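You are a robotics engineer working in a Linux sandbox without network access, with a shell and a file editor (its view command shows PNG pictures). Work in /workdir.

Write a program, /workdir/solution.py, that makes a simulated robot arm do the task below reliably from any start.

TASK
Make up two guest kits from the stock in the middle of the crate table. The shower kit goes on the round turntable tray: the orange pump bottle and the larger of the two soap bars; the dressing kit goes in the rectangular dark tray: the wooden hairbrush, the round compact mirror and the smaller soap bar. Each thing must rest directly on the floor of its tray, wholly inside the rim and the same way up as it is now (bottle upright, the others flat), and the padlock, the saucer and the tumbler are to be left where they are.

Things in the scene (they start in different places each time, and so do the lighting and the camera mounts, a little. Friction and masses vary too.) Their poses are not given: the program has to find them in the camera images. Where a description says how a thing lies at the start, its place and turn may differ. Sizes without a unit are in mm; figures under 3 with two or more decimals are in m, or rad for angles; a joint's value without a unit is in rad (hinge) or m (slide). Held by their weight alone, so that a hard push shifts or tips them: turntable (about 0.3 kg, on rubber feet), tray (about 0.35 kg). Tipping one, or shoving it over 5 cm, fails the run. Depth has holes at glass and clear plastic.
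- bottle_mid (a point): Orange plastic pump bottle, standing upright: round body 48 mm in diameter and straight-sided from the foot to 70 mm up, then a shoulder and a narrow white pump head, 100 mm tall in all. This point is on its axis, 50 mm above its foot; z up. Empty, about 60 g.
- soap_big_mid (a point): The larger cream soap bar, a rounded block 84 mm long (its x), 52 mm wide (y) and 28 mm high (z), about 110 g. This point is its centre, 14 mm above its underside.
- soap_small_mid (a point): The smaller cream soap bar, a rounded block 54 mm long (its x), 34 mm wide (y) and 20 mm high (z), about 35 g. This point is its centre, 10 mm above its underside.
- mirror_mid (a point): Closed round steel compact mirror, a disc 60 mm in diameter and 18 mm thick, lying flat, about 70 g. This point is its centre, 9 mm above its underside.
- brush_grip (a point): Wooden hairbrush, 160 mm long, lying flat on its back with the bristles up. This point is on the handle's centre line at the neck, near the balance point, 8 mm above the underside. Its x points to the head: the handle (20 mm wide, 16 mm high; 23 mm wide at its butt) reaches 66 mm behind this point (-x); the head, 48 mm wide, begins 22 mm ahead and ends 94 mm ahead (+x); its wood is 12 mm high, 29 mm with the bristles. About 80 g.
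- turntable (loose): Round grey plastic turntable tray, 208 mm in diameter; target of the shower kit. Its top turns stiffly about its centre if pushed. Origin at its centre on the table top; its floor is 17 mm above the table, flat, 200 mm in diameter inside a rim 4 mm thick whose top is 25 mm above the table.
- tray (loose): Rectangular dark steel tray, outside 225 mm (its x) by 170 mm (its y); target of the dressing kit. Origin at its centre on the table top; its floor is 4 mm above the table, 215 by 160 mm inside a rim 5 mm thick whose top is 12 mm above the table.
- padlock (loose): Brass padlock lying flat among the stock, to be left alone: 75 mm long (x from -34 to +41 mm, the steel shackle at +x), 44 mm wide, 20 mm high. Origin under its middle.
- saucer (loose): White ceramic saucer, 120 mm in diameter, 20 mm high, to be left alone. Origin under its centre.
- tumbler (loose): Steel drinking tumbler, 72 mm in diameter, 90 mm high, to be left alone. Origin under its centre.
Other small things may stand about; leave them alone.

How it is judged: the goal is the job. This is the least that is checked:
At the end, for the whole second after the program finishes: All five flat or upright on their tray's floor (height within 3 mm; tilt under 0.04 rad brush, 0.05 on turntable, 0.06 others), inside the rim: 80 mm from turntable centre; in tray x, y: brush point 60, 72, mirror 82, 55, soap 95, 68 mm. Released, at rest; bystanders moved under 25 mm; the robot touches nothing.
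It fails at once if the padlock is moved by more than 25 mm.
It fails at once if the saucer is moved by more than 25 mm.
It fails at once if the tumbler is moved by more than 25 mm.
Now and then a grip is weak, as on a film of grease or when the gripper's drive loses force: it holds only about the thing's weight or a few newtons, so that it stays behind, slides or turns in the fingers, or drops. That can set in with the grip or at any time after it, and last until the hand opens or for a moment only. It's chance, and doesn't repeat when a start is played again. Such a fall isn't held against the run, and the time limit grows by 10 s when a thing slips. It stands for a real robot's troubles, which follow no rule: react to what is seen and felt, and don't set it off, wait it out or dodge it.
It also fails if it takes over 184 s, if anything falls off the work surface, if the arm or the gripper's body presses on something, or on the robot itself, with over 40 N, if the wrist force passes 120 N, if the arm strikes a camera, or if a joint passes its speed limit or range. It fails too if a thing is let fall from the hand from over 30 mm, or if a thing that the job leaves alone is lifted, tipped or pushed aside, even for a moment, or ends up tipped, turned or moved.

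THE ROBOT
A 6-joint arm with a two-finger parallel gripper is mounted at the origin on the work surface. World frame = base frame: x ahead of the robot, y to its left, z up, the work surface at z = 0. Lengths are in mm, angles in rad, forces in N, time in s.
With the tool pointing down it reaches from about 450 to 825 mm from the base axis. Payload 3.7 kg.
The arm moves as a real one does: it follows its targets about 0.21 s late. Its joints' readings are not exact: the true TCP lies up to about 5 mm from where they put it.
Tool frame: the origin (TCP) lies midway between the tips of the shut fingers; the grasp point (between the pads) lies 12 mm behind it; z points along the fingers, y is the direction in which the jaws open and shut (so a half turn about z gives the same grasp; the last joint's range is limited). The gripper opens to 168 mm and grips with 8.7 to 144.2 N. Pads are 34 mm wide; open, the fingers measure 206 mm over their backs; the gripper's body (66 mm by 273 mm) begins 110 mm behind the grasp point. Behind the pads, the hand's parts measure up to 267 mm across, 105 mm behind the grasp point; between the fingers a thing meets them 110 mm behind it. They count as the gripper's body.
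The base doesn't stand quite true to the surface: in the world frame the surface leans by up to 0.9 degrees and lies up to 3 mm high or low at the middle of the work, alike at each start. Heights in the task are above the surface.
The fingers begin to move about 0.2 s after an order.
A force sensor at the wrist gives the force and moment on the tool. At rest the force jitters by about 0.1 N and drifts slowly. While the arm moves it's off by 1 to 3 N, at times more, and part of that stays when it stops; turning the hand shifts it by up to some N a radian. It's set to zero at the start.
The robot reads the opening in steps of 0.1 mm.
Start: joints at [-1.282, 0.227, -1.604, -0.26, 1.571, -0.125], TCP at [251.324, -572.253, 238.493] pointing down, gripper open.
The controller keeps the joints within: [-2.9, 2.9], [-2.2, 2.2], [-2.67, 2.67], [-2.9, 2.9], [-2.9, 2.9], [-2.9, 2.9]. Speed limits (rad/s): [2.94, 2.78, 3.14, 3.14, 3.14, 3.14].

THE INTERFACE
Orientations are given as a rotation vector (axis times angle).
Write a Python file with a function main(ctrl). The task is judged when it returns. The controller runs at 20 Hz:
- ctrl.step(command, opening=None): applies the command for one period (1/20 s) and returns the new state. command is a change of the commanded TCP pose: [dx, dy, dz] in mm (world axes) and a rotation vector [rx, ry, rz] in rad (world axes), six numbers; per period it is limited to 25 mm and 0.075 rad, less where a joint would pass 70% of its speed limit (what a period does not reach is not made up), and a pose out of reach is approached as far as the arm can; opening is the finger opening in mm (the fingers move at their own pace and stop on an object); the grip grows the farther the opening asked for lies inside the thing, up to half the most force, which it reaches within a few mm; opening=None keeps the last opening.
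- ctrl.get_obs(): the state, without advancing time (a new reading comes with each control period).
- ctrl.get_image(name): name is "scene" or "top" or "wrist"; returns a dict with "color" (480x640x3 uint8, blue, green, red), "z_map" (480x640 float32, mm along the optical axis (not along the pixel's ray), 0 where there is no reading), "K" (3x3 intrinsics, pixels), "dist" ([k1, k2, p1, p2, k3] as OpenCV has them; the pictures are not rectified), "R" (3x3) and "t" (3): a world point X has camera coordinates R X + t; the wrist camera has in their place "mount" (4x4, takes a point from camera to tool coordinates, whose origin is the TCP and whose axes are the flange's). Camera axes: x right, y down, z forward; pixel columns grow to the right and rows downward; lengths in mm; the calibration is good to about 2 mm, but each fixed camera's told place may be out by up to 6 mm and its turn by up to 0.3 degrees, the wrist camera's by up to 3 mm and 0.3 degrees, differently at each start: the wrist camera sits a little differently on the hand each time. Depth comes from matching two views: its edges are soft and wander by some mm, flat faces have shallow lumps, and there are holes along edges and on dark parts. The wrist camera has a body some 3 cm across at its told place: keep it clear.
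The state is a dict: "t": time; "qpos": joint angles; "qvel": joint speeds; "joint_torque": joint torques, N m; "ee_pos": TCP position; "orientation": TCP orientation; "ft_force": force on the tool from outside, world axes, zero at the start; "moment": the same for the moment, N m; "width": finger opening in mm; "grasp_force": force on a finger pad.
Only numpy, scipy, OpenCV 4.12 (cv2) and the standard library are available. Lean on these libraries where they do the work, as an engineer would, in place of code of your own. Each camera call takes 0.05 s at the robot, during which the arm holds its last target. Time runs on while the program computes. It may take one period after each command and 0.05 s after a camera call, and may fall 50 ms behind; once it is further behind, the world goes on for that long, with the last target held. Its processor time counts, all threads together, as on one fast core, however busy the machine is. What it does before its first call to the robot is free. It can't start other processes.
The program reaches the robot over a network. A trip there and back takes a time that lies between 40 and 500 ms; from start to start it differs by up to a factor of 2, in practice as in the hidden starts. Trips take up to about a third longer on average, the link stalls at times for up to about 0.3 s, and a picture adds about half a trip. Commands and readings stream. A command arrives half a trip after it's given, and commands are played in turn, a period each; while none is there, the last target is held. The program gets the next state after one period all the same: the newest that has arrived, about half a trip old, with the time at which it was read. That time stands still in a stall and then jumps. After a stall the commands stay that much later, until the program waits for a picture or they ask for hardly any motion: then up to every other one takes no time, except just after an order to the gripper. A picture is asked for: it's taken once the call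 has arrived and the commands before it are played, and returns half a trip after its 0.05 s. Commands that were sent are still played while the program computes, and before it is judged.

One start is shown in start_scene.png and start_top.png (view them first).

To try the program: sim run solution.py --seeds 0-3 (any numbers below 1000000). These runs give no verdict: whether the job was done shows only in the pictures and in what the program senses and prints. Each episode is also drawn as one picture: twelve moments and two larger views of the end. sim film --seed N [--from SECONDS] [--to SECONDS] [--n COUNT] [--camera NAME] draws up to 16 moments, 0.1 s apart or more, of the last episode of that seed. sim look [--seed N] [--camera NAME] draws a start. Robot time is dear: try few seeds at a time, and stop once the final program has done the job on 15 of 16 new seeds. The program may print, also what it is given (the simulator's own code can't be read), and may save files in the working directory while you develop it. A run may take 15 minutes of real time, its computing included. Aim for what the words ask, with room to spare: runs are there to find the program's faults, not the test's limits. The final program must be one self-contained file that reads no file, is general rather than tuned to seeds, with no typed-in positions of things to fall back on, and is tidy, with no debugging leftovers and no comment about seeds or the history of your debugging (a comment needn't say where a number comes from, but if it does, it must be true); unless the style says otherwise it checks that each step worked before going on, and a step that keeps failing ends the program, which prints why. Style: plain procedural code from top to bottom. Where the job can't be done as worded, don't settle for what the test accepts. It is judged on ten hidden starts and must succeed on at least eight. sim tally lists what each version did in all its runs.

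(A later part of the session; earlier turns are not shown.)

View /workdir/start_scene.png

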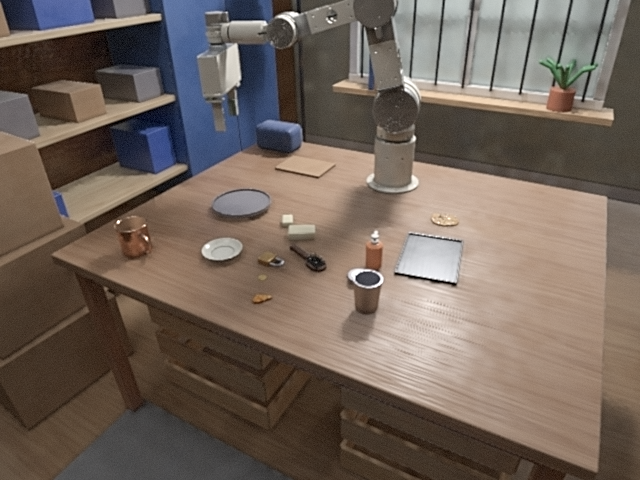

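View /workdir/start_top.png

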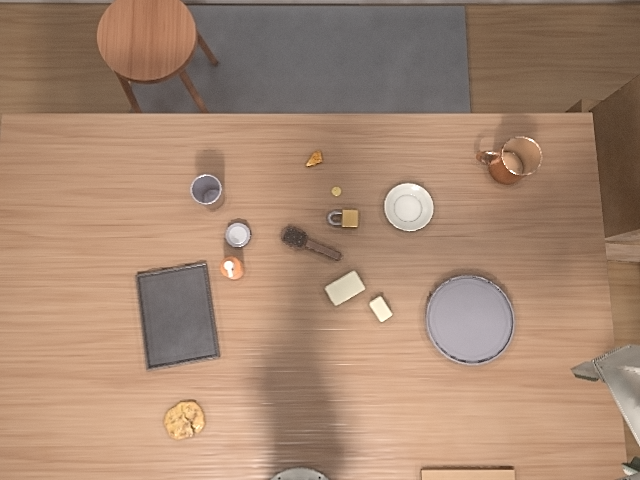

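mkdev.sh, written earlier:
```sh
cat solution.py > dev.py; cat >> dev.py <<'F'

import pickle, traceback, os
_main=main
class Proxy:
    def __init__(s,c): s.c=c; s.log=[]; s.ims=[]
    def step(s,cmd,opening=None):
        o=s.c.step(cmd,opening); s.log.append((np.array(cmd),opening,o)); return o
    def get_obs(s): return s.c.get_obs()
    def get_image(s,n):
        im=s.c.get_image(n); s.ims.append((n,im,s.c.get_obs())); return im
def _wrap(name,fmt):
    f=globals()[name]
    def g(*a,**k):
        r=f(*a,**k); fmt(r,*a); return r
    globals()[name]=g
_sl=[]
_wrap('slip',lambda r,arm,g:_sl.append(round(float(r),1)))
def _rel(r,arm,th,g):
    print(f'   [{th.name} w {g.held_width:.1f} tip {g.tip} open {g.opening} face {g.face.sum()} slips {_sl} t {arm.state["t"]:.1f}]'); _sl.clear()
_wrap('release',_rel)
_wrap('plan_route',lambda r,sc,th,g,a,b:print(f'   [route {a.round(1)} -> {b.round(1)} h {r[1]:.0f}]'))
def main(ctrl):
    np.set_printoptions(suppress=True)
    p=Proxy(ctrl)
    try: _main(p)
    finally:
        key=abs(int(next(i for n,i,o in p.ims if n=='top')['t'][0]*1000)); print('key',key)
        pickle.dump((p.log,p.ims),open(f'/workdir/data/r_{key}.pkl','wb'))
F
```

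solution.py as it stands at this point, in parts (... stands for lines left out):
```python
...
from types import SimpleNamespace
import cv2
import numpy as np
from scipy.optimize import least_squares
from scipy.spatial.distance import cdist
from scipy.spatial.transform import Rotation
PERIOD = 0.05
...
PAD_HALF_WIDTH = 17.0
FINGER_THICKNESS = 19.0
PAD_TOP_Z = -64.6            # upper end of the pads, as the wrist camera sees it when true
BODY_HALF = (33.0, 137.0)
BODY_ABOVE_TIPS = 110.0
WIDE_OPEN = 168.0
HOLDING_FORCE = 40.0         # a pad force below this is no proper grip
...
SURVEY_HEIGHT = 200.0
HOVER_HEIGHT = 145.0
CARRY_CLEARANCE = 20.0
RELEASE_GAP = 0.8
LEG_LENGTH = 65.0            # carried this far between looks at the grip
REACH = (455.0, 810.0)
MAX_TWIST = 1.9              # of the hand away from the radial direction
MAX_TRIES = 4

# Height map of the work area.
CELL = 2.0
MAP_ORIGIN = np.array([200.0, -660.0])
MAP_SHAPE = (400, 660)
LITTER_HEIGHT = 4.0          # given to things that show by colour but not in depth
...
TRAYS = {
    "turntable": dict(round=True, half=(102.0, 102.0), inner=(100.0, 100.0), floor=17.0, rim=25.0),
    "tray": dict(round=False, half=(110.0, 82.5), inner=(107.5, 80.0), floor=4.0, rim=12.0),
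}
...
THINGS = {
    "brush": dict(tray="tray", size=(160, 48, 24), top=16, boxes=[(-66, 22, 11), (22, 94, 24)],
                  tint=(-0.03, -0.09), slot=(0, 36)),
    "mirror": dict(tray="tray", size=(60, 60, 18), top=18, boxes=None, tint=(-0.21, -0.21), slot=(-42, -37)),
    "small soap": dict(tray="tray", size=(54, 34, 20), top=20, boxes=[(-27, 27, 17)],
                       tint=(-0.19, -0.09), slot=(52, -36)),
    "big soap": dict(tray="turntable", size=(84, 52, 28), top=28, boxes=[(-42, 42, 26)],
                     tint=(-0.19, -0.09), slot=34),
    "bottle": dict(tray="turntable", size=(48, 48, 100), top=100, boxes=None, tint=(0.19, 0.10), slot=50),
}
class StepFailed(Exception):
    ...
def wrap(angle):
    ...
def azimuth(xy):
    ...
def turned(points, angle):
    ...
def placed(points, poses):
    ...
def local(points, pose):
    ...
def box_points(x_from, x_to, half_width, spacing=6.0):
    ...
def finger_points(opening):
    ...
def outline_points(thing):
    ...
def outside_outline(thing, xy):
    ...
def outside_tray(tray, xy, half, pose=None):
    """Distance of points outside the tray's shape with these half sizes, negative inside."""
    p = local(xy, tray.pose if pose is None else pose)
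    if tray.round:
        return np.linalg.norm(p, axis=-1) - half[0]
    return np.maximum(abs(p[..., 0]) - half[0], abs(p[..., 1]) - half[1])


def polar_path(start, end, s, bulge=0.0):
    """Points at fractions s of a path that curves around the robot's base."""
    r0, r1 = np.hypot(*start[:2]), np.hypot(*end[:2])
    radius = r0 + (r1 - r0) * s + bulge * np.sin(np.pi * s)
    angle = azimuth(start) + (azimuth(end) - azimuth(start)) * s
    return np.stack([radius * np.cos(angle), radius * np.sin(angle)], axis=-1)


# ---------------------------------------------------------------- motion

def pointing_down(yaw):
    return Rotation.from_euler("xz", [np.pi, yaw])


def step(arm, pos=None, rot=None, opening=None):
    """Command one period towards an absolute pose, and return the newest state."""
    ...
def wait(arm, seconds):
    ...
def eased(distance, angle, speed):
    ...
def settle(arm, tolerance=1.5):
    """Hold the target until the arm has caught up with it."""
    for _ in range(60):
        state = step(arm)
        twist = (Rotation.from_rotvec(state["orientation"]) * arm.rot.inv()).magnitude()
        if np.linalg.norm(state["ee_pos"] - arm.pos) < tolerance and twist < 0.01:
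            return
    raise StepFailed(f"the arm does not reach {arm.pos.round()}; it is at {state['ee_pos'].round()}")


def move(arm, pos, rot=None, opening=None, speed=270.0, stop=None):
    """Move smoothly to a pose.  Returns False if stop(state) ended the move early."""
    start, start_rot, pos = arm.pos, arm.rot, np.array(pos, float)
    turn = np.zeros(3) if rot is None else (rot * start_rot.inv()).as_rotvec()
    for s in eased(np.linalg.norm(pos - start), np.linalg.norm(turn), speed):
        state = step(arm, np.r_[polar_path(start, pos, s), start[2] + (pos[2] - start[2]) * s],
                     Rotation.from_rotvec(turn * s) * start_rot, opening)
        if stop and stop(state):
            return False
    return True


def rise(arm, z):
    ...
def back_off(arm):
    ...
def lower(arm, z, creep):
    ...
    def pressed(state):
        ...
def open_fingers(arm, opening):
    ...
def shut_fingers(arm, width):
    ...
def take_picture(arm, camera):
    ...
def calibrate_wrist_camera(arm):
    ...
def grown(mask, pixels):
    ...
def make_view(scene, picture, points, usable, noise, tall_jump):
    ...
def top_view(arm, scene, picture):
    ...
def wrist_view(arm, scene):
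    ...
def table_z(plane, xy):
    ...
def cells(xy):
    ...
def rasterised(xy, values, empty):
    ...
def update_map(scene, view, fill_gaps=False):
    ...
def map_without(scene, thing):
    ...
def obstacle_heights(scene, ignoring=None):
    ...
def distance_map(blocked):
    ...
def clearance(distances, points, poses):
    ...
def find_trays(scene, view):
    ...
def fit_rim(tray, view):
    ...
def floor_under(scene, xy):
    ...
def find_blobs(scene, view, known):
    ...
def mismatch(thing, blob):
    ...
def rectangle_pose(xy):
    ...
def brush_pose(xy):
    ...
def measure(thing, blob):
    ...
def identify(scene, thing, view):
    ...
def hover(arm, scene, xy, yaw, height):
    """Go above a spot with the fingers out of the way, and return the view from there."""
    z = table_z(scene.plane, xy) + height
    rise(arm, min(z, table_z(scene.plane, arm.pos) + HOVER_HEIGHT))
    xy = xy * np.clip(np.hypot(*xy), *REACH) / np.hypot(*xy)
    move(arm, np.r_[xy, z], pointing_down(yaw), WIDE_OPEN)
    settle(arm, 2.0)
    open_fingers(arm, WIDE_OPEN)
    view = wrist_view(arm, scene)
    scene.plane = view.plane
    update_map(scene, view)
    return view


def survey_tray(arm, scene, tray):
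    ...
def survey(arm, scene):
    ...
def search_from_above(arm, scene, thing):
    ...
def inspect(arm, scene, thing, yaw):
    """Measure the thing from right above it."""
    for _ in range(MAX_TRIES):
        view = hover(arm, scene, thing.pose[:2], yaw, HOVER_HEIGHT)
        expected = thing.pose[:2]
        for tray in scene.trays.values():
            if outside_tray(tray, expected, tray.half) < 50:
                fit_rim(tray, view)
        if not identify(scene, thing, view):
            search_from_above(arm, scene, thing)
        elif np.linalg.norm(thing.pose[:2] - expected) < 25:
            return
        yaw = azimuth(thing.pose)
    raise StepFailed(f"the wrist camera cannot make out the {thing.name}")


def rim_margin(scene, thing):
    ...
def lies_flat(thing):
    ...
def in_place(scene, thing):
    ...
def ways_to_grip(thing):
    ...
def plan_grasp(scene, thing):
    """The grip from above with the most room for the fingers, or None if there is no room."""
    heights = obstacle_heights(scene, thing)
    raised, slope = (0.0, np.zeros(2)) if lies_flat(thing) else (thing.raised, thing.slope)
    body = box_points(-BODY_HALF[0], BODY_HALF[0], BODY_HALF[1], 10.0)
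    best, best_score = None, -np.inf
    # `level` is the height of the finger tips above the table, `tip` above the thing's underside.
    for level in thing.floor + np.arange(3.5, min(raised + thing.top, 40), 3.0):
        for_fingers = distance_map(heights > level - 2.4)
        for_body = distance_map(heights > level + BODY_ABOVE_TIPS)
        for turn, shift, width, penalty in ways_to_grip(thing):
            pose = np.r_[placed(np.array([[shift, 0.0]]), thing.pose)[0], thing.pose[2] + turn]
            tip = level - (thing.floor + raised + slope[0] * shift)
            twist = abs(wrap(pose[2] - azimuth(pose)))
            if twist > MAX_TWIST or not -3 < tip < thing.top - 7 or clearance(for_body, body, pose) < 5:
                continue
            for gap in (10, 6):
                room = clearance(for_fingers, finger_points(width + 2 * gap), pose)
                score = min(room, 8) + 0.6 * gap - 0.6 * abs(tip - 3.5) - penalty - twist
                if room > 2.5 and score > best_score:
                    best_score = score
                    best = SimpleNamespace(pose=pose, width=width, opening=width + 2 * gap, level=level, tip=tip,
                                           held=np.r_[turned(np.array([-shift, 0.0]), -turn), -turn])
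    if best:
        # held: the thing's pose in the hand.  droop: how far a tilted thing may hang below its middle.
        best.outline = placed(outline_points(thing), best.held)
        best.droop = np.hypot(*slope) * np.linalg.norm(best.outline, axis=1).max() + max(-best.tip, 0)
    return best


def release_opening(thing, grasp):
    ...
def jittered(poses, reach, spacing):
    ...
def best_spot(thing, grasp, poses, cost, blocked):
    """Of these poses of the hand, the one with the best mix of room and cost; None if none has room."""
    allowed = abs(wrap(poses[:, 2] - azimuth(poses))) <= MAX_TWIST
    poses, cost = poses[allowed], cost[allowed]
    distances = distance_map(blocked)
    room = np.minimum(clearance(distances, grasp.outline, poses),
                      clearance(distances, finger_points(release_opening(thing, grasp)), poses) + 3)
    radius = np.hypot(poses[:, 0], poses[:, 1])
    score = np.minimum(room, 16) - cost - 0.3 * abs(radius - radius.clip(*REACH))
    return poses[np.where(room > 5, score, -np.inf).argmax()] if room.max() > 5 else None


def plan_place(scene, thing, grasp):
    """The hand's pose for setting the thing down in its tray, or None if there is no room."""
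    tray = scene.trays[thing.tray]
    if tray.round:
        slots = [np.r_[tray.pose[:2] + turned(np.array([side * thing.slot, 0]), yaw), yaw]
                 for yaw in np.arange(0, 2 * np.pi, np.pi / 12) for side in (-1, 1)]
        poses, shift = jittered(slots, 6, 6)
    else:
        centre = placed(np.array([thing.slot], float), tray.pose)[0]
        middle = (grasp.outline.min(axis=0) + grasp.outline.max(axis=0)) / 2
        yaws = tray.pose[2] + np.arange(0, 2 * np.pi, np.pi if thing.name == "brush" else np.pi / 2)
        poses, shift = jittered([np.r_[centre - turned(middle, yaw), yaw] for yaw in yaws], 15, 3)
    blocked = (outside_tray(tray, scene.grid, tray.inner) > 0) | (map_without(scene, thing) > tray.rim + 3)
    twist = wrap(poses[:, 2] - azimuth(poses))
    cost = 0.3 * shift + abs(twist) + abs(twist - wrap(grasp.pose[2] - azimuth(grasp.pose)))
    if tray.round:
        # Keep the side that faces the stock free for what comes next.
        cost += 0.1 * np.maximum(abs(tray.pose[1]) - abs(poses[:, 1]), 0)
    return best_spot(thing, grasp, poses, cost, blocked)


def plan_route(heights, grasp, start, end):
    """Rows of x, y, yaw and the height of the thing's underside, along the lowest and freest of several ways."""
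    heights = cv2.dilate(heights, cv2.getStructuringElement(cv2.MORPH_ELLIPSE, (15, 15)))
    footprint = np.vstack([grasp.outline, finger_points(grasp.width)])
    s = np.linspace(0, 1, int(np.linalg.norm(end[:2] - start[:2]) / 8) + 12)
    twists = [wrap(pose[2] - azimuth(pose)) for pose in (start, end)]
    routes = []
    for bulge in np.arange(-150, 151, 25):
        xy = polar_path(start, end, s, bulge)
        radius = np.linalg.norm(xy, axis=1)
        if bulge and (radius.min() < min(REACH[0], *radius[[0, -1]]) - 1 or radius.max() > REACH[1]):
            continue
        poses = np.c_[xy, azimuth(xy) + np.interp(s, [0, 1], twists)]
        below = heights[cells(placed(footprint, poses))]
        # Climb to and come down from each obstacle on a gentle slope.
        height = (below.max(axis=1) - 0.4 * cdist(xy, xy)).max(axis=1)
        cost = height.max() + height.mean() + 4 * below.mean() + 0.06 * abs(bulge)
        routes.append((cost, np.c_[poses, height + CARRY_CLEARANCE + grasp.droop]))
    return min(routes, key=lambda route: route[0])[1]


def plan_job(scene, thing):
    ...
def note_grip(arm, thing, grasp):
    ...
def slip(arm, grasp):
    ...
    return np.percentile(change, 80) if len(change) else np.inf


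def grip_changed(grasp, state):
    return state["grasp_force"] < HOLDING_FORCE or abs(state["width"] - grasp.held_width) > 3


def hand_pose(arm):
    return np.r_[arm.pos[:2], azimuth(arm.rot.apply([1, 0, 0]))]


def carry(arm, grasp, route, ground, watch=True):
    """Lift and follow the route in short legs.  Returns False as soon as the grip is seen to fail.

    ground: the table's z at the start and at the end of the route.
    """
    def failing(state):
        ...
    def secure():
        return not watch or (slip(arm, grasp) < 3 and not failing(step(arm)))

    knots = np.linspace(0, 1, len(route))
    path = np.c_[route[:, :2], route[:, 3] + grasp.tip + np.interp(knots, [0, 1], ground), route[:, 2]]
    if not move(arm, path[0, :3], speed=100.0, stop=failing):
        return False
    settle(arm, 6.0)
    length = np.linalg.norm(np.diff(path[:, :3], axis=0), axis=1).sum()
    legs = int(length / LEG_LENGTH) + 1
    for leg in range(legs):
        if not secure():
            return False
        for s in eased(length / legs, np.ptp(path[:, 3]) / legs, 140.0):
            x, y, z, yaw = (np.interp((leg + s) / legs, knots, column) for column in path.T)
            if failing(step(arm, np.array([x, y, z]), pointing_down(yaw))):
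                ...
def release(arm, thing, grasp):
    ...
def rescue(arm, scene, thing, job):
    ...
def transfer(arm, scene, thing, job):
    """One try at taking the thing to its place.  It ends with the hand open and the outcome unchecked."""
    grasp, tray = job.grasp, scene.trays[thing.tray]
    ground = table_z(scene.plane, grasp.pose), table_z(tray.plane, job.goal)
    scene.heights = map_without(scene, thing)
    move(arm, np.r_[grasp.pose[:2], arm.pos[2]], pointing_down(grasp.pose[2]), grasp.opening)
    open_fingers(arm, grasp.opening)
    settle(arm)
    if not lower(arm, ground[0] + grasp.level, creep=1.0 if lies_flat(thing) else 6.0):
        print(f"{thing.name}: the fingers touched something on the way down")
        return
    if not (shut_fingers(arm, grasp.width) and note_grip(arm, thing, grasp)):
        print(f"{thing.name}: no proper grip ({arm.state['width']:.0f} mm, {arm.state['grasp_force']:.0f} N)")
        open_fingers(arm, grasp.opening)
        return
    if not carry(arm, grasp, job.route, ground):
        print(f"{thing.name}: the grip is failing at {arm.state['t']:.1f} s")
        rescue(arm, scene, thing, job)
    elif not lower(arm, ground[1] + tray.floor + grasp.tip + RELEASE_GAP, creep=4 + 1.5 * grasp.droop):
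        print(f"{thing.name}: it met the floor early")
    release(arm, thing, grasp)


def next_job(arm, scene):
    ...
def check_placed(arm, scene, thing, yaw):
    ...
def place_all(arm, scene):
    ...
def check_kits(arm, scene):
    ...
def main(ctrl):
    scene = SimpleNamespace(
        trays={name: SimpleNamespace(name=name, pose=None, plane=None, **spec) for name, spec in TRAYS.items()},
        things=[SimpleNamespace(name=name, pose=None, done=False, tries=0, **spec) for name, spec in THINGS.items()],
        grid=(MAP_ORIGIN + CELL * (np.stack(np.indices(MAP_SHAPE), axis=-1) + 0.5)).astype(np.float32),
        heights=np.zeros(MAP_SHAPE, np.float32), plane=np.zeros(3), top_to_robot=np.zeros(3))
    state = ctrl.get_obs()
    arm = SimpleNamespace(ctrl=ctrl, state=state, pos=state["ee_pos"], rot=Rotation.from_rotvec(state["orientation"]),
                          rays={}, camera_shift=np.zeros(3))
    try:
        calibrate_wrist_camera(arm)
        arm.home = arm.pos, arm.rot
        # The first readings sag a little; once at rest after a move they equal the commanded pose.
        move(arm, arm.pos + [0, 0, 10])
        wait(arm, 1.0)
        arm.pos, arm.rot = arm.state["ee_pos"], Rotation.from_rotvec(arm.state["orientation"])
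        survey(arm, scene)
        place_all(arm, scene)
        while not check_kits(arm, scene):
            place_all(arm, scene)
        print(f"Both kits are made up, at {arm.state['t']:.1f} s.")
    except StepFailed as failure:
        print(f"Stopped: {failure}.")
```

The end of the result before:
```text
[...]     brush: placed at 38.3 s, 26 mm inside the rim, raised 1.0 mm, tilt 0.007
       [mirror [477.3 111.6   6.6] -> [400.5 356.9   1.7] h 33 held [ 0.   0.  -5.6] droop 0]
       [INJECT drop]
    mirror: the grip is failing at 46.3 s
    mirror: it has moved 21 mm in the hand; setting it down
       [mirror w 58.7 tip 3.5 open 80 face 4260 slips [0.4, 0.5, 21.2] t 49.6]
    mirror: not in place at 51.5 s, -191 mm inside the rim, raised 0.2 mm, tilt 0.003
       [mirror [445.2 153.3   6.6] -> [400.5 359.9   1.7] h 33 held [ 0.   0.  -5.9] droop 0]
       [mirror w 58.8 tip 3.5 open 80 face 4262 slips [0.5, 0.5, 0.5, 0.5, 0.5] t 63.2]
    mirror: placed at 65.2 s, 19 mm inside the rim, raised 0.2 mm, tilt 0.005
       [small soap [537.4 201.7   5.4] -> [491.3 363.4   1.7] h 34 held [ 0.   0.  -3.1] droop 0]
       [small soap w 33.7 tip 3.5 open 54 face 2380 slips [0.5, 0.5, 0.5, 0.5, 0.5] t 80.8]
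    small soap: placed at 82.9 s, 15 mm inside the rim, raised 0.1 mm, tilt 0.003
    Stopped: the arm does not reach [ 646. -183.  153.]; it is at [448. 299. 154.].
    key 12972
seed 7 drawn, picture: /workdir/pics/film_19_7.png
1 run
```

```bash
cd /workdir; python3 - <<'E'
import pickle,numpy as np,cv2
np.set_printoptions(precision=2,suppress=True,linewidth=200)
L=pickle.load(open('data/r_12972.pkl','rb'))
for i,(c,op,o) in enumerate(L):
    if o['t']>82.5 and i%3==0: print(round(o['t'],2),c,o['ee_pos'],o['qpos'],round(o['width'],1),o['ft_force'])
L=pickle.load(open('data/r_29662.pkl','rb'))
for a,b in((27.4,28.8),(36.2,37.3),(45.3,47.5)):
  for c,op,o in L:
    if a<o['t']<b: print(round(o['t'],2),c[:3],o['ee_pos'],round(o['width'],1),round(o['grasp_force'],1),o['ft_force'])
E
```

View /workdir/pics/film_19_7.png

```text
82.55 [0. 0. 0. 0. 0. 0.] [491.22 363.39 149.79] [ 0.51  0.29 -1.82 -0.54  1.57 -1.18] 115.9 [-0.93 -0.39 -0.23]
82.7 [0. 0. 0. 0. 0. 0.] [491.25 363.41 149.88] [ 0.51  0.29 -1.82 -0.54  1.57 -1.18] 139.3 [-0.88 -0.55 -0.33]
82.86 [0. 0. 0. 0. 0. 0.] [491.27 363.42 149.93] [ 0.51  0.29 -1.82 -0.54  1.57 -1.18] 163.4 [-0.77 -0.57 -0.21]
83.32 [ 0.74 -0.81  0.01  0.   -0.    0.01] [491.29 363.43 149.97] [ 0.51  0.29 -1.82 -0.54  1.57 -1.18] 168.0 [-0.74 -0.55 -0.12]
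83.47 [ 2.11 -2.35  0.02 -0.    0.    0.02] [491.32 363.45 150.01] [ 0.51  0.29 -1.82 -0.54  1.57 -1.19] 168.0 [-0.87 -0.65 -0.6 ]
83.62 [ 3.28 -3.8   0.02  0.    0.    0.03] [492.5  362.34 150.36] [ 0.51  0.29 -1.82 -0.54  1.57 -1.2 ] 168.0 [-1.38 -0.17 -0.5 ]
83.77 [ 4.22 -5.19  0.03  0.   -0.    0.03] [497.74 356.85 151.03] [ 0.49  0.29 -1.81 -0.54  1.57 -1.25] 168.0 [-0.47 -0.5  -0.3 ]
83.92 [ 4.92 -6.52  0.04  0.    0.    0.04] [506.15 347.13 151.  ] [ 0.47  0.3  -1.81 -0.53  1.57 -1.33] 168.0 [-1.69 -0.24  0.28]
84.08 [ 5.38 -7.8   0.05  0.    0.    0.05] [518.33 332.45 151.08] [ 0.44  0.3  -1.8  -0.53  1.57 -1.46] 168.0 [-1.39 -0.39  0.42]
84.22 [ 5.57 -8.99  0.05  0.   -0.    0.05] [531.49 315.46 151.18] [ 0.41  0.31 -1.79 -0.53  1.57 -1.6 ] 168.0 [-1.41  0.34  0.25]
84.37 [  5.53 -10.08   0.06  -0.    -0.     0.06] [547.04 293.68 151.31] [ 0.37  0.31 -1.78 -0.53  1.57 -1.77] 168.0 [-2.35 -0.82 -0.13]
84.52 [  5.26 -11.04   0.06   0.     0.     0.06] [563.49 268.22 151.45] [ 0.32  0.32 -1.77 -0.52  1.57 -1.97] 168.0 [-0.25 -0.18 -0.33]
84.67 [  4.79 -11.82   0.06  -0.     0.     0.06] [580.11 239.35 151.61] [ 0.27  0.33 -1.76 -0.52  1.57 -2.19] 168.0 [-0.68 -0.16  1.27]
84.82 [  4.16 -12.4    0.06  -0.    -0.     0.06] [596.2  207.45 151.77] [ 0.21  0.34 -1.74 -0.51  1.57 -2.42] 168.0 [-0.22 -1.29 -0.81]
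84.97 [  3.42 -12.75   0.06  -0.    -0.     0.06] [611.89 171.21 151.97] [ 0.15  0.35 -1.73 -0.51  1.57 -2.67] 168.0 [-0.37 -2.51  0.02]
85.12 [  2.61 -12.84   0.06   0.    -0.     0.06] [622.79 150.35 152.65] [ 0.12  0.37 -1.7  -0.5   1.55 -2.82] 168.0 [ 1.32 -6.03  0.32]
85.28 [  1.78 -12.66   0.06   0.     0.     0.06] [625.26 165.48 152.11] [ 0.17  0.39 -1.67 -0.49  1.51 -2.88] 168.0 [ 1.26 -1.28 -1.06]
85.42 [  1.   -12.21   0.06   0.     0.     0.06] [619.88 189.3  151.52] [ 0.23  0.4  -1.66 -0.49  1.46 -2.89] 168.0 [ 0.22 -1.23  1.71]
85.58 [  0.32 -11.48   0.05  -0.     0.     0.05] [608.2  214.44 151.76] [ 0.3   0.4  -1.67 -0.5   1.4  -2.89] 168.0 [-0.46 -0.24  0.22]
85.72 [ -0.24 -10.48   0.05   0.     0.     0.05] [592.08 234.32 151.61] [ 0.36  0.38 -1.71 -0.51  1.36 -2.89] 168.0 [ 0.71 -0.35  1.17]
85.88 [-0.63 -9.23  0.04  0.    0.    0.04] [569.88 253.5  152.24] [ 0.43  0.35 -1.76 -0.53  1.31 -2.89] 168.0 [ 0.6  -0.58  0.44]
86.02 [-0.83 -7.74  0.04  0.   -0.    0.04] [547.34 267.6  152.73] [ 0.48  0.32 -1.81 -0.56  1.26 -2.89] 168.0 [-0.19 -1.24  0.26]
86.17 [-0.84 -6.03  0.03  0.   -0.    0.03] [522.52 279.35 153.22] [ 0.54  0.28 -1.88 -0.58  1.23 -2.89] 168.0 [ 0.38 -0.48 -1.21]
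86.32 [-0.67 -4.1   0.02  0.    0.    0.02] [498.66 288.   153.68] [ 0.59  0.24 -1.94 -0.61  1.19 -2.89] 168.0 [-0.35  0.28 -0.89]
86.47 [-0.34 -1.95  0.01 -0.    0.    0.01] [476.74 294.15 154.09] [ 0.63  0.2  -2.   -0.63  1.17 -2.89] 168.0 [-1.29  0.39  0.28]
86.62 [0. 0. 0. 0. 0. 0.] [461.08 297.53 154.37] [ 0.66  0.18 -2.04 -0.64  1.15 -2.89] 168.0 [-1.4  -0.9  -0.82]
86.77 [0. 0. 0. 0. 0. 0.] [452.14 298.98 154.23] [ 0.68  0.16 -2.07 -0.65  1.14 -2.89] 168.0 [-1.14 -0.85  0.05]
86.92 [0. 0. 0. 0. 0. 0.] [449.08 299.14 153.93] [ 0.69  0.16 -2.08 -0.66  1.14 -2.89] 168.0 [-0.8  -0.39  0.24]
87.07 [0. 0. 0. 0. 0. 0.] [448.35 298.88 153.55] [ 0.69  0.15 -2.08 -0.66  1.13 -2.89] 168.0 [-0.19 -0.67 -0.05]
87.22 [0. 0. 0. 0. 0. 0.] [448.03 299.03 153.65] [ 0.69  0.15 -2.08 -0.66  1.13 -2.89] 168.0 [-0.28 -0.54  0.08]
87.38 [0. 0. 0. 0. 0. 0.] [447.83 299.23 153.8 ] [ 0.69  0.15 -2.08 -0.66  1.13 -2.89] 168.0 [-0.45 -0.55  0.01]
87.52 [0. 0. 0. 0. 0. 0.] [447.74 299.31 153.83] [ 0.69  0.15 -2.08 -0.66  1.13 -2.89] 168.0 [-0.31 -0.46  0.07]
87.67 [0. 0. 0. 0. 0. 0.] [447.7  299.34 153.84] [ 0.69  0.15 -2.08 -0.66  1.13 -2.89] 168.0 [-0.24 -0.51  0.  ]
87.83 [0. 0. 0. 0. 0. 0.] [447.69 299.35 153.85] [ 0.69  0.15 -2.08 -0.66  1.13 -2.89] 168.0 [-0.23 -0.67 -0.06]
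87.97 [0. 0. 0. 0. 0. 0.] [447.69 299.35 153.85] [ 0.69  0.15 -2.08 -0.66  1.13 -2.89] 168.0 [-0.29 -0.57  0.01]
88.12 [0. 0. 0. 0. 0. 0.] [447.68 299.35 153.85] [ 0.69  0.15 -2.08 -0.66  1.13 -2.89] 168.0 [-0.3  -0.65 -0.04]
88.27 [0. 0. 0. 0. 0. 0.] [447.68 299.35 153.85] [ 0.69  0.15 -2.08 -0.66  1.13 -2.89] 168.0 [-0.33 -0.65  0.08]
88.42 [0. 0. 0. 0. 0. 0.] [447.68 299.36 153.85] [ 0.69  0.15 -2.08 -0.66  1.13 -2.89] 168.0 [-0.25 -0.63  0.03]
88.58 [0. 0. 0. 0. 0. 0.] [447.68 299.36 153.85] [ 0.69  0.15 -2.08 -0.66  1.13 -2.89] 168.0 [-0.24 -0.58  0.01]
88.72 [0. 0. 0. 0. 0. 0.] [447.68 299.35 153.85] [ 0.69  0.15 -2.08 -0.66  1.13 -2.89] 168.0 [-0.1  -0.58 -0.04]
88.87 [0. 0. 0. 0. 0. 0.] [447.68 299.36 153.85] [ 0.69  0.15 -2.08 -0.66  1.13 -2.89] 168.0 [-0.34 -0.66 -0.08]
89.03 [0. 0. 0. 0. 0. 0.] [447.68 299.36 153.85] [ 0.69  0.15 -2.08 -0.66  1.13 -2.89] 168.0 [-0.32 -0.67  0.  ]
89.17 [0. 0. 0. 0. 0. 0.] [447.68 299.35 153.85] [ 0.69  0.15 -2.08 -0.66  1.13 -2.89] 168.0 [-0.25 -0.63 -0.01]
89.32 [0. 0. 0. 0. 0. 0.] [447.68 299.36 153.85] [ 0.69  0.15 -2.08 -0.66  1.13 -2.89] 168.0 [-0.29 -0.61  0.  ]
89.47 [0. 0. 0. 0. 0. 0.] [447.68 299.35 153.85] [ 0.69  0.15 -2.08 -0.66  1.13 -2.89] 168.0 [-0.17 -0.65  0.02]
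27.44 [ 0.    0.   -0.25] [ 490.35 -324.6    24.64] 42.0 0.0 [ 0.19 -0.2   0.16]
27.49 [0. 0. 0.] [ 490.34 -324.6    24.38] 42.0 0.0 [ 0.18 -0.21  0.05]
27.54 [0. 0. 0.] [ 490.34 -324.6    24.12] 42.0 0.0 [ 0.17 -0.04  0.04]
27.59 [0. 0. 0.] [ 490.33 -324.59   23.87] 42.0 0.0 [ 0.23 -0.07  0.12]
27.64 [0. 0. 0.] [ 490.31 -324.58   23.64] 42.0 0.0 [ 0.46 -0.07  0.19]
27.69 [0. 0. 0.] [ 490.29 -324.55   23.46] 42.0 0.0 [ 0.19 -0.14 -0.05]
27.73 [0. 0. 0.] [ 490.28 -324.55   23.37] 42.0 0.0 [ 0.11 -0.13  0.12]
27.78 [0. 0. 0.] [ 490.3  -324.56   23.34] 42.0 0.0 [ 0.13 -0.15  0.23]
27.84 [0. 0. 0.] [ 490.32 -324.58   23.35] 42.0 0.0 [ 0.02 -0.04  0.19]
27.89 [0. 0. 0.] [ 490.34 -324.6    23.37] 42.0 0.0 [ 0.15 -0.2   0.22]
27.94 [0. 0. 0.] [ 490.35 -324.61   23.38] 39.4 0.0 [ 0.18 -0.15  0.16]
27.99 [0. 0. 0.] [ 490.36 -324.62   23.39] 33.4 0.0 [ 0.05 -0.13  0.11]
28.03 [0. 0. 0.] [ 490.36 -324.62   23.39] 27.6 0.0 [ 0.12 -0.18  0.08]
28.09 [0. 0. 0.] [ 490.36 -324.61   23.39] 19.7 72.5 [0.4  0.19 1.05]
28.14 [0. 0. 0.] [ 490.36 -324.61   23.38] 19.6 72.1 [0.11 0.02 0.24]
28.18 [0. 0. 0.] [ 490.36 -324.61   23.38] 19.6 72.1 [0.24 0.04 0.15]
28.24 [0. 0. 0.] [ 490.36 -324.61   23.38] 19.6 72.1 [ 0.18 -0.02  0.23]
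28.43 [0.   0.   1.29] [ 490.35 -324.61   23.33] 20.0 2.9 [ 0.31 -0.06  0.43]
28.48 [0. 0. 0.] [ 490.35 -324.6    23.32] 20.0 2.8 [ 0.38 -0.12  0.43]
28.68 [0. 0. 0.] [ 490.18 -324.46   23.38] 20.0 2.8 [ 0.16 -0.18 -0.55]
28.73 [0. 0. 0.] [ 490.13 -324.41   23.57] 20.0 2.8 [ 0.1   0.03 -0.53]
28.77 [0. 0. 0.] [ 490.14 -324.43   23.83] 20.0 2.8 [ 0.14 -0.11 -0.47]
36.22 [0. 0. 0.] [ 489.62 -323.63   23.16] 42.0 0.0 [ 0.16 -0.05  0.14]
36.27 [0. 0. 0.] [ 489.63 -323.64   23.14] 42.0 0.0 [ 0.26 -0.18 -0.13]
36.32 [0. 0. 0.] [ 489.65 -323.66   23.15] 42.0 0.0 [ 0.03 -0.05  0.01]
36.37 [0. 0. 0.] [ 489.67 -323.67   23.17] 42.0 0.0 [ 0.14 -0.17 -0.03]
36.42 [0. 0. 0.] [ 489.68 -323.68   23.18] 39.4 0.0 [ 0.12 -0.14 -0.02]
36.47 [0. 0. 0.] [ 489.69 -323.69   23.19] 33.4 0.0 [ 0.1  -0.02  0.02]
36.52 [0. 0. 0.] [ 489.69 -323.69   23.19] 26.3 0.0 [ 0.16 -0.1   0.01]
36.56 [0. 0. 0.] [ 489.7  -323.7    23.19] 20.0 1.0 [0.6  0.99 1.19]
36.61 [0. 0. 0.] [ 489.69 -323.69   23.19] 19.6 72.1 [ 0.07 -0.11  0.06]
36.67 [0. 0. 0.] [ 489.69 -323.69   23.19] 19.6 72.1 [0.1  0.   0.11]
36.72 [0. 0. 0.] [ 489.69 -323.69   23.19] 19.6 72.1 [0.2  0.14 0.08]
36.76 [0. 0. 0.] [ 489.69 -323.69   23.18] 19.6 72.1 [ 0.22 -0.12  0.15]
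36.97 [0.   0.   1.31] [ 489.69 -323.69   23.14] 19.9 27.9 [0.03 0.25 0.78]
37.02 [0. 0. 0.] [ 489.69 -323.69   23.14] 19.9 27.9 [0.05 0.08 0.85]
37.21 [0. 0. 0.] [ 489.52 -323.54   23.21] 19.9 27.9 [ 0.19  0.04 -0.61]
37.26 [0. 0. 0.] [ 489.43 -323.47   23.36] 19.9 27.9 [ 0.11 -0.17 -0.99]
45.32 [0. 0. 0.] [ 489.11 -323.92   23.49] 42.0 0.0 [ 0.36 -0.15  0.17]
45.37 [0. 0. 0.] [ 489.11 -323.92   23.5 ] 41.8 0.0 [ 0.25 -0.18 -0.03]
45.42 [0. 0. 0.] [ 489.12 -323.92   23.51] 37.7 0.0 [ 0.41 -0.17 -0.02]
45.47 [0. 0. 0.] [ 489.12 -323.93   23.51] 31.2 0.0 [ 0.41 -0.23 -0.04]
45.51 [0. 0. 0.] [ 489.13 -323.93   23.51] 25.1 0.0 [ 0.39 -0.07  0.05]
45.57 [0. 0. 0.] [ 489.13 -323.92   23.51] 19.6 72.1 [ 0.42  0.32 -0.12]
45.62 [0. 0. 0.] [ 489.13 -323.93   23.51] 19.6 72.0 [ 0.4  -0.02  0.15]
45.66 [0. 0. 0.] [ 489.12 -323.93   23.51] 19.6 72.0 [ 0.45 -0.01  0.03]
45.72 [0. 0. 0.] [ 489.12 -323.92   23.48] 19.6 72.0 [ 0.59 -0.16  0.56]
45.93 [0.   0.   1.32] [ 489.13 -323.93   23.47] 19.6 72.0 [0.43 0.08 0.79]
45.99 [0.   0.   3.48] [ 489.12 -323.93   23.47] 19.6 72.0 [0.43 0.07 0.95]
46.04 [0.   0.   4.93] [ 489.13 -323.93   23.47] 19.6 72.0 [0.48 0.   0.82]
46.09 [0.   0.   5.65] [ 489.09 -323.9    23.49] 19.6 72.0 [ 0.84 -0.33  0.28]
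46.14 [0.   0.   5.65] [ 488.58 -323.45   23.6 ] 19.6 72.0 [ 0.32  0.11 -1.37]
46.18 [0.   0.   4.93] [ 487.92 -322.89   24.33] 19.6 72.0 [ 0.45  0.09 -2.23]
46.23 [0.   0.   3.48] [ 487.3  -322.34   26.62] 19.6 72.0 [ 0.34 -0.25 -3.08]
46.29 [0.   0.   1.32] [ 487.4  -322.43   31.66] 19.6 72.0 [-0.34 -0.05 -2.51]
46.33 [0. 0. 0.] [ 487.98 -322.93   36.42] 19.6 72.0 [-0.42 -0.24 -1.48]
46.39 [0. 0. 0.] [ 489.04 -323.86   43.48] 19.6 72.0 [ 0.55 -0.5  -0.29]
46.44 [0. 0. 0.] [ 489.87 -324.57   48.73] 19.6 72.0 [ 0.78 -0.73  0.88]
46.63 [0. 0. 0.] [ 489.53 -324.29   54.14] 19.6 72.0 [ 0.09 -0.12 -0.91]
46.68 [ 0.17 -0.41  0.  ] [ 489.11 -323.92   53.73] 19.6 72.0 [ 0.07 -0.14 -1.15]
46.73 [ 0.49 -1.18  0.01] [ 488.9  -323.74   53.53] 19.6 72.0 [ 0.04 -0.06 -1.31]
46.77 [ 0.77 -1.86  0.01] [ 488.85 -323.69   53.48] 19.6 72.0 [ 0.11 -0.08 -1.1 ]
46.83 [ 1.   -2.46  0.02] [ 488.88 -323.75   53.54] 19.6 72.0 [ 0.15 -0.12 -1.09]
46.88 [ 1.19 -2.96  0.02] [ 489.15 -324.21   53.87] 19.6 72.0 [ 0.23 -0.   -1.4 ]
46.93 [ 1.34 -3.38  0.03] [ 489.63 -325.08   54.23] 19.6 72.0 [ 0.23  0.15 -1.32]
46.98 [ 1.44 -3.72  0.03] [ 490.28 -326.42   54.52] 19.6 72.0 [ 0.4  -0.23 -0.67]
47.03 [ 1.51 -3.97  0.03] [ 491.08 -328.22   54.67] 19.6 72.0 [-0.12 -0.04 -1.26]
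47.08 [ 1.54 -4.12  0.03] [ 492.01 -330.5    54.7 ] 19.6 72.0 [-0.24  0.03 -0.56]
47.13 [ 1.53 -4.19  0.03] [ 493.09 -333.24   54.69] 19.6 72.0 [ 0.16 -0.17 -1.86]
47.17 [ 1.49 -4.16  0.03] [ 494.09 -335.83   54.67] 19.6 72.0 [-0.66  0.29 -1.01]
47.23 [ 1.41 -4.04  0.03] [ 495.62 -339.85   54.62] 19.6 72.0 [ 0.19  0.41 -0.8 ]
47.27 [ 1.31 -3.82 -0.15] [ 496.77 -342.94   54.59] 19.6 72.0 [-0.11 -0.16 -1.32]
47.33 [ 1.18 -3.5  -0.12] [ 498.42 -347.48   54.55] 19.9 30.3 [-0.69  0.47 -1.48]
47.38 [0. 0. 0.] [ 499.61 -350.8    54.52] 20.0 8.9 [ 0.05  0.75 -1.28]
47.43 [0. 0. 0.] [ 501.24 -355.44   54.46] 19.6 72.1 [ 0.47  0.74 -1.19]
47.48 [0. 0. 0.] [ 502.33 -358.65   54.38] 19.6 72.1 [ 0.29  0.52 -1.36]
```

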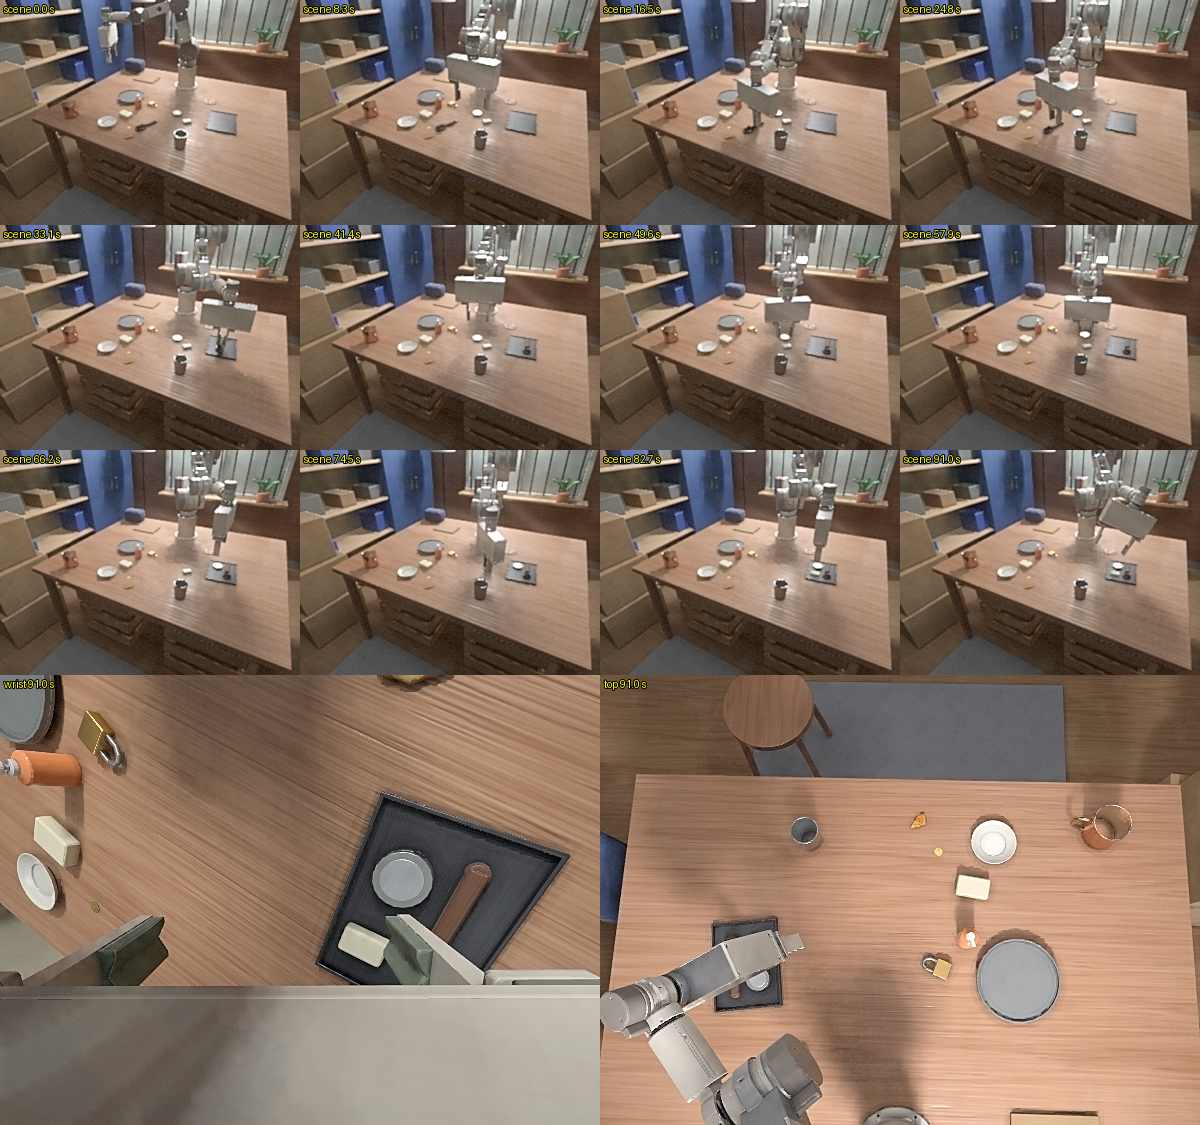

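```bash
cd /workdir; python3 - <<'E'
s=open('solution.py').read()
def R(a,b):
    global s
    assert s.count(a)==1,(a,s.count(a)); s=s.replace(a,b)
def F(name,new):
    global s
    i=s.index('def '+name+'('); j=s.index('\n\n\n',i); s=s[:i]+new.strip('\n')+s[j:]
F('pointing_down','''
def hand_pose(arm):
    """The commanded x, y and yaw of the hand."""
    return np.r_[arm.pos[:2], azimuth(arm.rot.apply([1, 0, 0]))]
''')
R('''def hand_pose(arm):
    return np.r_[arm.pos[:2], azimuth(arm.rot.apply([1, 0, 0]))]


''','')
F('step','''
def step(arm, pos=None, yaw=None, opening=None):
    """Command one period towards a position with the hand pointing down, and return the newest state."""
    pos = arm.pos if pos is None else pos
    rot = arm.rot if yaw is None else Rotation.from_euler("xz", [np.pi, yaw])
    arm.state = arm.ctrl.step(np.r_[pos - arm.pos, (rot * arm.rot.inv()).as_rotvec()], opening)
    arm.pos, arm.rot = pos, rot
    return arm.state
''')
F('move','''
def move(arm, pos, yaw=None, opening=None, speed=270.0, stop=None):
    """Move smoothly to a position and yaw.  Returns False if stop(state) ended the move early."""
    start, z = hand_pose(arm), arm.pos[2]
    end = np.r_[pos[:2], start[2] if yaw is None else yaw]
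    turn = twist(end) - twist(start)
    angle = max(abs(turn), abs(turn + azimuth(end) - azimuth(start)))
    for s in eased(np.linalg.norm(pos - arm.pos), angle, speed):
        x, y, yaw = polar_path(start, end, s)
        state = step(arm, np.array([x, y, z + (pos[2] - z) * s]), yaw, opening)
        if stop and stop(state):
            return False
    return True
''')
F('polar_path','''
def twist(pose):
    """The hand's turn from the radial direction, which is nearly the angle of the last joint."""
    return wrap(pose[..., 2] - azimuth(pose))


def polar_path(start, end, s, bulge=0.0):
    """Poses at fractions s of a path that curves around the base and keeps the last joint in range."""
    r0, r1 = np.hypot(*start[:2]), np.hypot(*end[:2])
    radius = r0 + (r1 - r0) * s + bulge * np.sin(np.pi * s)
    angle = azimuth(start) + (azimuth(end) - azimuth(start)) * s
    yaw = angle + twist(start) + (twist(end) - twist(start)) * s
    return np.stack([radius * np.cos(angle), radius * np.sin(angle), yaw], axis=-1)
''')
R('''        twist = (Rotation.from_rotvec(state["orientation"]) * arm.rot.inv()).magnitude()
        if np.linalg.norm(state["ee_pos"] - arm.pos) < tolerance and twist < 0.01:''','''        angle = (Rotation.from_rotvec(state["orientation"]) * arm.rot.inv()).magnitude()
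        if np.linalg.norm(state["ee_pos"] - arm.pos) < tolerance and angle < 0.01:''')
R("pointing_down(yaw), WIDE_OPEN","yaw, WIDE_OPEN")
R("np.array([x, y, z]), pointing_down(yaw))","np.array([x, y, z]), yaw)")
R("pointing_down(grasp.pose[2])","grasp.pose[2]")
R("""            twist = abs(wrap(pose[2] - azimuth(pose)))
            if twist > MAX_TWIST or""","""            if abs(twist(pose)) > MAX_TWIST or""")
R("- penalty - twist\n","- penalty - abs(twist(pose))\n")
R("abs(wrap(poses[:, 2] - azimuth(poses))) <= MAX_TWIST","abs(twist(poses)) <= MAX_TWIST + 0.3")
R("""    twist = wrap(poses[:, 2] - azimuth(poses))
    cost = 0.3 * shift + abs(twist) + abs(twist - wrap(grasp.pose[2] - azimuth(grasp.pose)))""","""    cost = 0.3 * shift + abs(twist(poses)) + abs(twist(poses) - twist(grasp.pose))""")
R("    twists = [wrap(pose[2] - azimuth(pose)) for pose in (start, end)]\n","")
R("""        xy = polar_path(start, end, s, bulge)
""","""        poses = polar_path(start, end, s, bulge)
        xy = poses[:, :2]
""")
R("        poses = np.c_[xy, azimuth(xy) + np.interp(s, [0, 1], twists)]\n","")
R("        arm.home = arm.pos, arm.rot\n","        arm.home = arm.pos, hand_pose(arm)[2]\n")
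R("MAX_TRIES = 4","MAX_TRIES = 6")
R("""    for _ in range(MAX_TRIES):
        view = hover""","""    for _ in range(3):
        view = hover""")
R("    return poses[np.where(room > 5, score, -np.inf).argmax()] if room.max() > 5 else None","    return poses[np.where(room > 5, score, -np.inf).argmax()] if (room > 5).any() else None")
R("abs(twist(poses)) <= MAX_TWIST + 0.3","abs(twist(poses)) <= MAX_TWIST")
open('solution.py','w').write(s)
E
sed -i "s/thing.name!='small soap'/thing.name in('small soap','big soap','bottle')/" inj_drop.txt
sh mkdev.sh; cat dev.py inj_drop.txt > dev_drop.py; sim run dev_drop.py --seeds 7-8
```

```text
seed 7: ran (152.37 s, 3.28 s of it while the program computed)
  peaks (forces smoothed over 0.04 s; joint_speed as a share of its limit): {'wrist_N': 14.04, 'joint_speed': 0.39}
  printed:
       [brush [671.9   1.4   5.8] -> [416.3 423.8   0.1] h 41 held [0. 0. 0.] droop 0]
       [brush w 19.7 tip 3.5 open 42 face 5232 slips [0.6, 0.6, 0.6, 0.6, 0.6, 0.6, 0.6, 0.6, 0.6, 0.6] t 24.7]
    brush: placed at 27.0 s, 26 mm inside the rim, raised 1.1 mm, tilt 0.005
       [mirror [477.5 112.1   6.6] -> [400.6 356.9   1.7] h 33 held [ 0.   0.  -5.6] droop 0]
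       [mirror w 58.7 tip 3.5 open 80 face 4253 slips [0.5, 0.5, 0.5, 0.5, 0.4, 0.5] t 40.3]
    mirror: placed at 42.3 s, 16 mm inside the rim, raised 0.2 mm, tilt 0.003
       [small soap [537.1 201.5   5.4] -> [491.3 366.3   1.7] h 37 held [ 0.   0.  -3.1] droop 0]
    small soap: the grip is failing at 50.9 s
    small soap: it has moved 0 mm in the hand; setting it down
       [small soap w 33.7 tip 3.5 open 54 face 2379 slips [0.5] t 51.8]
    small soap: not in place at 53.9 s, -157 mm inside the rim, raised 0.0 mm, tilt 0.008
       [small soap [536.  201.1   5.4] -> [491.3 366.3   1.7] h 36 held [ 0.   0.  -3.1] droop 0]
       [small soap w 33.7 tip 3.5 open 54 face 2374 slips [0.5, 0.5, 0.5, 0.5, 0.5, 0.4, 0.5] t 67.5]
    small soap: placed at 69.7 s, 18 mm inside the rim, raised 0.1 mm, tilt 0.005
       [big soap [ 647.3 -184.2    4.5] -> [ 394.5 -326.1    4.2] h 46 held [ 0.   0.  -3.1] droop 0]
       [INJECT drop]
    big soap: the grip is failing at 80.8 s
    big soap: it has moved 19 mm in the hand; setting it down
       [big soap w 51.8 tip 3.5 open 72 face 6595 slips [0.5, 0.4, 18.9, 19.3] t 82.8]
    big soap: not in place at 84.8 s, -162 mm inside the rim, raised 0.1 mm, tilt 0.001
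       [big soap [ 627.8 -265.8    4.4] -> [ 394.5 -326.1    4.2] h 46 held [ 0.   0.  -3.1] droop 0]
    big soap: the grip is failing at 94.2 s
    big soap: it has moved 7 mm in the hand; setting it down
       [big soap w 51.8 tip 3.5 open 72 face 6599 slips [0.5, 0.5, 0.5, 1.4, 7.5, 7.5] t 98.3]
    big soap: not in place at 100.3 s, -155 mm inside the rim, raised 0.1 mm, tilt 0.001
       [big soap [ 615.7 -391.1    4.3] -> [ 394.5 -326.1    4.2] h 46 held [ 0.   0.  -3.1] droop 0]
       [big soap w 51.8 tip 3.5 open 72 face 6614 slips [0.5, 0.5, 0.4, 0.5, 0.5, 0.5, 0.5] t 113.7]
    big soap: placed at 115.7 s, 18 mm inside the rim, raised 0.4 mm, tilt 0.002
       [bottle [ 514.7 -167.7    0.2] -> [ 437.2 -252.6    1. ] h 46 held [ 0.   0.  -0.2] droop 0]
       [INJECT drop]
    bottle: the grip is failing at 125.6 s
    bottle: it has moved 19 mm in the hand; setting it down
       [bottle w 46.9 tip 3.5 open 68 face 2499 slips [0.5, 0.5, 18.8] t 127.2]
    bottle: not in place at 129.1 s, -105 mm inside the rim, raised -0.1 mm, tilt 0.000
       [bottle [ 570.6 -210.5    5.9] -> [ 425.1 -247.6    4.5] h 46 held [ 0.   0.  -5.9] droop 0]
       [bottle w 46.9 tip 3.5 open 68 face 2501 slips [0.5, 0.5, 0.5, 0.5, 0.5, 0.5, 0.5] t 143.6]
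    bottle: placed at 145.5 s, 26 mm inside the rim, raised 0.5 mm, tilt 0.000
    Both kits are made up, at 150.7 s.
    key 12972
seed 8: ran (130.37 s, 2.67 s of it while the program computed)
  peaks (forces smoothed over 0.04 s; joint_speed as a share of its limit): {'wrist_N': 11.99, 'joint_speed': 0.38}
  printed:
       [brush [ 458.2 -173.5    0.4] -> [ 422.7 -384.7    6.2] h 33 held [0. 0. 0.] droop 0]
    brush: the grip is failing at 17.5 s
    brush: it has moved 7 mm in the hand; setting it down
       [brush w 19.7 tip 3.5 open 42 face 5348 slips [0.6, 0.6, 0.5, 0.7, 6.6, 6.6] t 21.9]
    brush: placed at 24.1 s, 26 mm inside the rim, raised 1.1 mm, tilt 0.006
       [mirror [475.8  28.5   6.4] -> [ 483.8 -321.8    4.6] h 36 held [-0.   0.  -3.7] droop 0]
       [mirror w 58.8 tip 3.5 open 80 face 4239 slips [0.5, 0.5, 0.5, 0.5, 0.5, 0.5, 0.4] t 38.2]
    mirror: placed at 40.1 s, 15 mm inside the rim, raised 0.2 mm, tilt 0.007
       [small soap [399.  172.4   5.7] -> [ 388.6 -315.6    4.6] h 43 held [ 0.   0.  -3.1] droop 0]
       [INJECT drop]
    small soap: the grip is failing at 49.0 s
    small soap: it has left the hand
       [small soap w 33.7 tip 3.5 open 54 face 2366 slips [0.5, 0.4] t 49.9]
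    small soap: not in place at 54.0 s, -422 mm inside the rim, raised 0.1 mm, tilt 0.004
       [small soap [447.9 117.9   5.6] -> [ 388.6 -315.6    4.6] h 43 held [ 0.   0.  -3.1] droop 0]
       [small soap w 33.7 tip 3.5 open 54 face 2360 slips [0.5, 0.5, 0.4, 0.4, 0.4, 0.4, 0.5, 0.5, 0.4] t 69.3]
    small soap: placed at 71.4 s, 15 mm inside the rim, raised 0.2 mm, tilt 0.005
       [big soap [710.2 -77.6   6. ] -> [434.4 368.2   0.5] h 48 held [ 0.   0.  -3.1] droop 0]
       [INJECT drop]
    big soap: the grip is failing at 79.8 s
    big soap: it has moved 21 mm in the hand; setting it down
       [big soap w 51.8 tip 3.5 open 72 face 6656 slips [0.5, 0.4, 20.5] t 81.4]
    big soap: not in place at 83.3 s, -428 mm inside the rim, raised 0.1 mm, tilt 0.002
       [big soap [715.5 -13.6   6.1] -> [434.4 368.2   0.5] h 48 held [ 0.   0.  -3.1] droop 0]
       [big soap w 51.8 tip 3.5 open 72 face 6641 slips [0.5, 0.4, 0.5, 0.4, 0.4, 0.5, 0.5, 0.5, 0.5, 0.5] t 98.5]
    big soap: placed at 100.4 s, 19 mm inside the rim, raised 0.5 mm, tilt 0.002
       [bottle [570.4 107.2   0.2] -> [356.2 338.6   0.3] h 46 held [ 0.   0.  -0.2] droop 0]
    bottle: the grip is failing at 106.7 s
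    bottle: it has moved 1 mm in the hand; setting it down
       [bottle w 46.9 tip 3.5 open 68 face 2585 slips [0.5] t 107.6]
    bottle: not in place at 109.6 s, -219 mm inside the rim, raised 0.4 mm, tilt 0.000
       [bottle [568.4 106.8   0.2] -> [356.2 338.6   0.3] h 45 held [ 0.   0.  -0.2] droop 0]
       [bottle w 46.9 tip 3.5 open 68 face 2580 slips [0.5, 0.5, 0.5, 0.5, 0.5, 0.5, 0.5] t 122.3]
    bottle: placed at 124.2 s, 26 mm inside the rim, raised 0.8 mm, tilt 0.000
    Both kits are made up, at 128.7 s.
    key 41770
seed 7 drawn, picture: /workdir/pics/film_21_7.png
seed 8 drawn, picture: /workdir/pics/film_21_8.png
2 run
```

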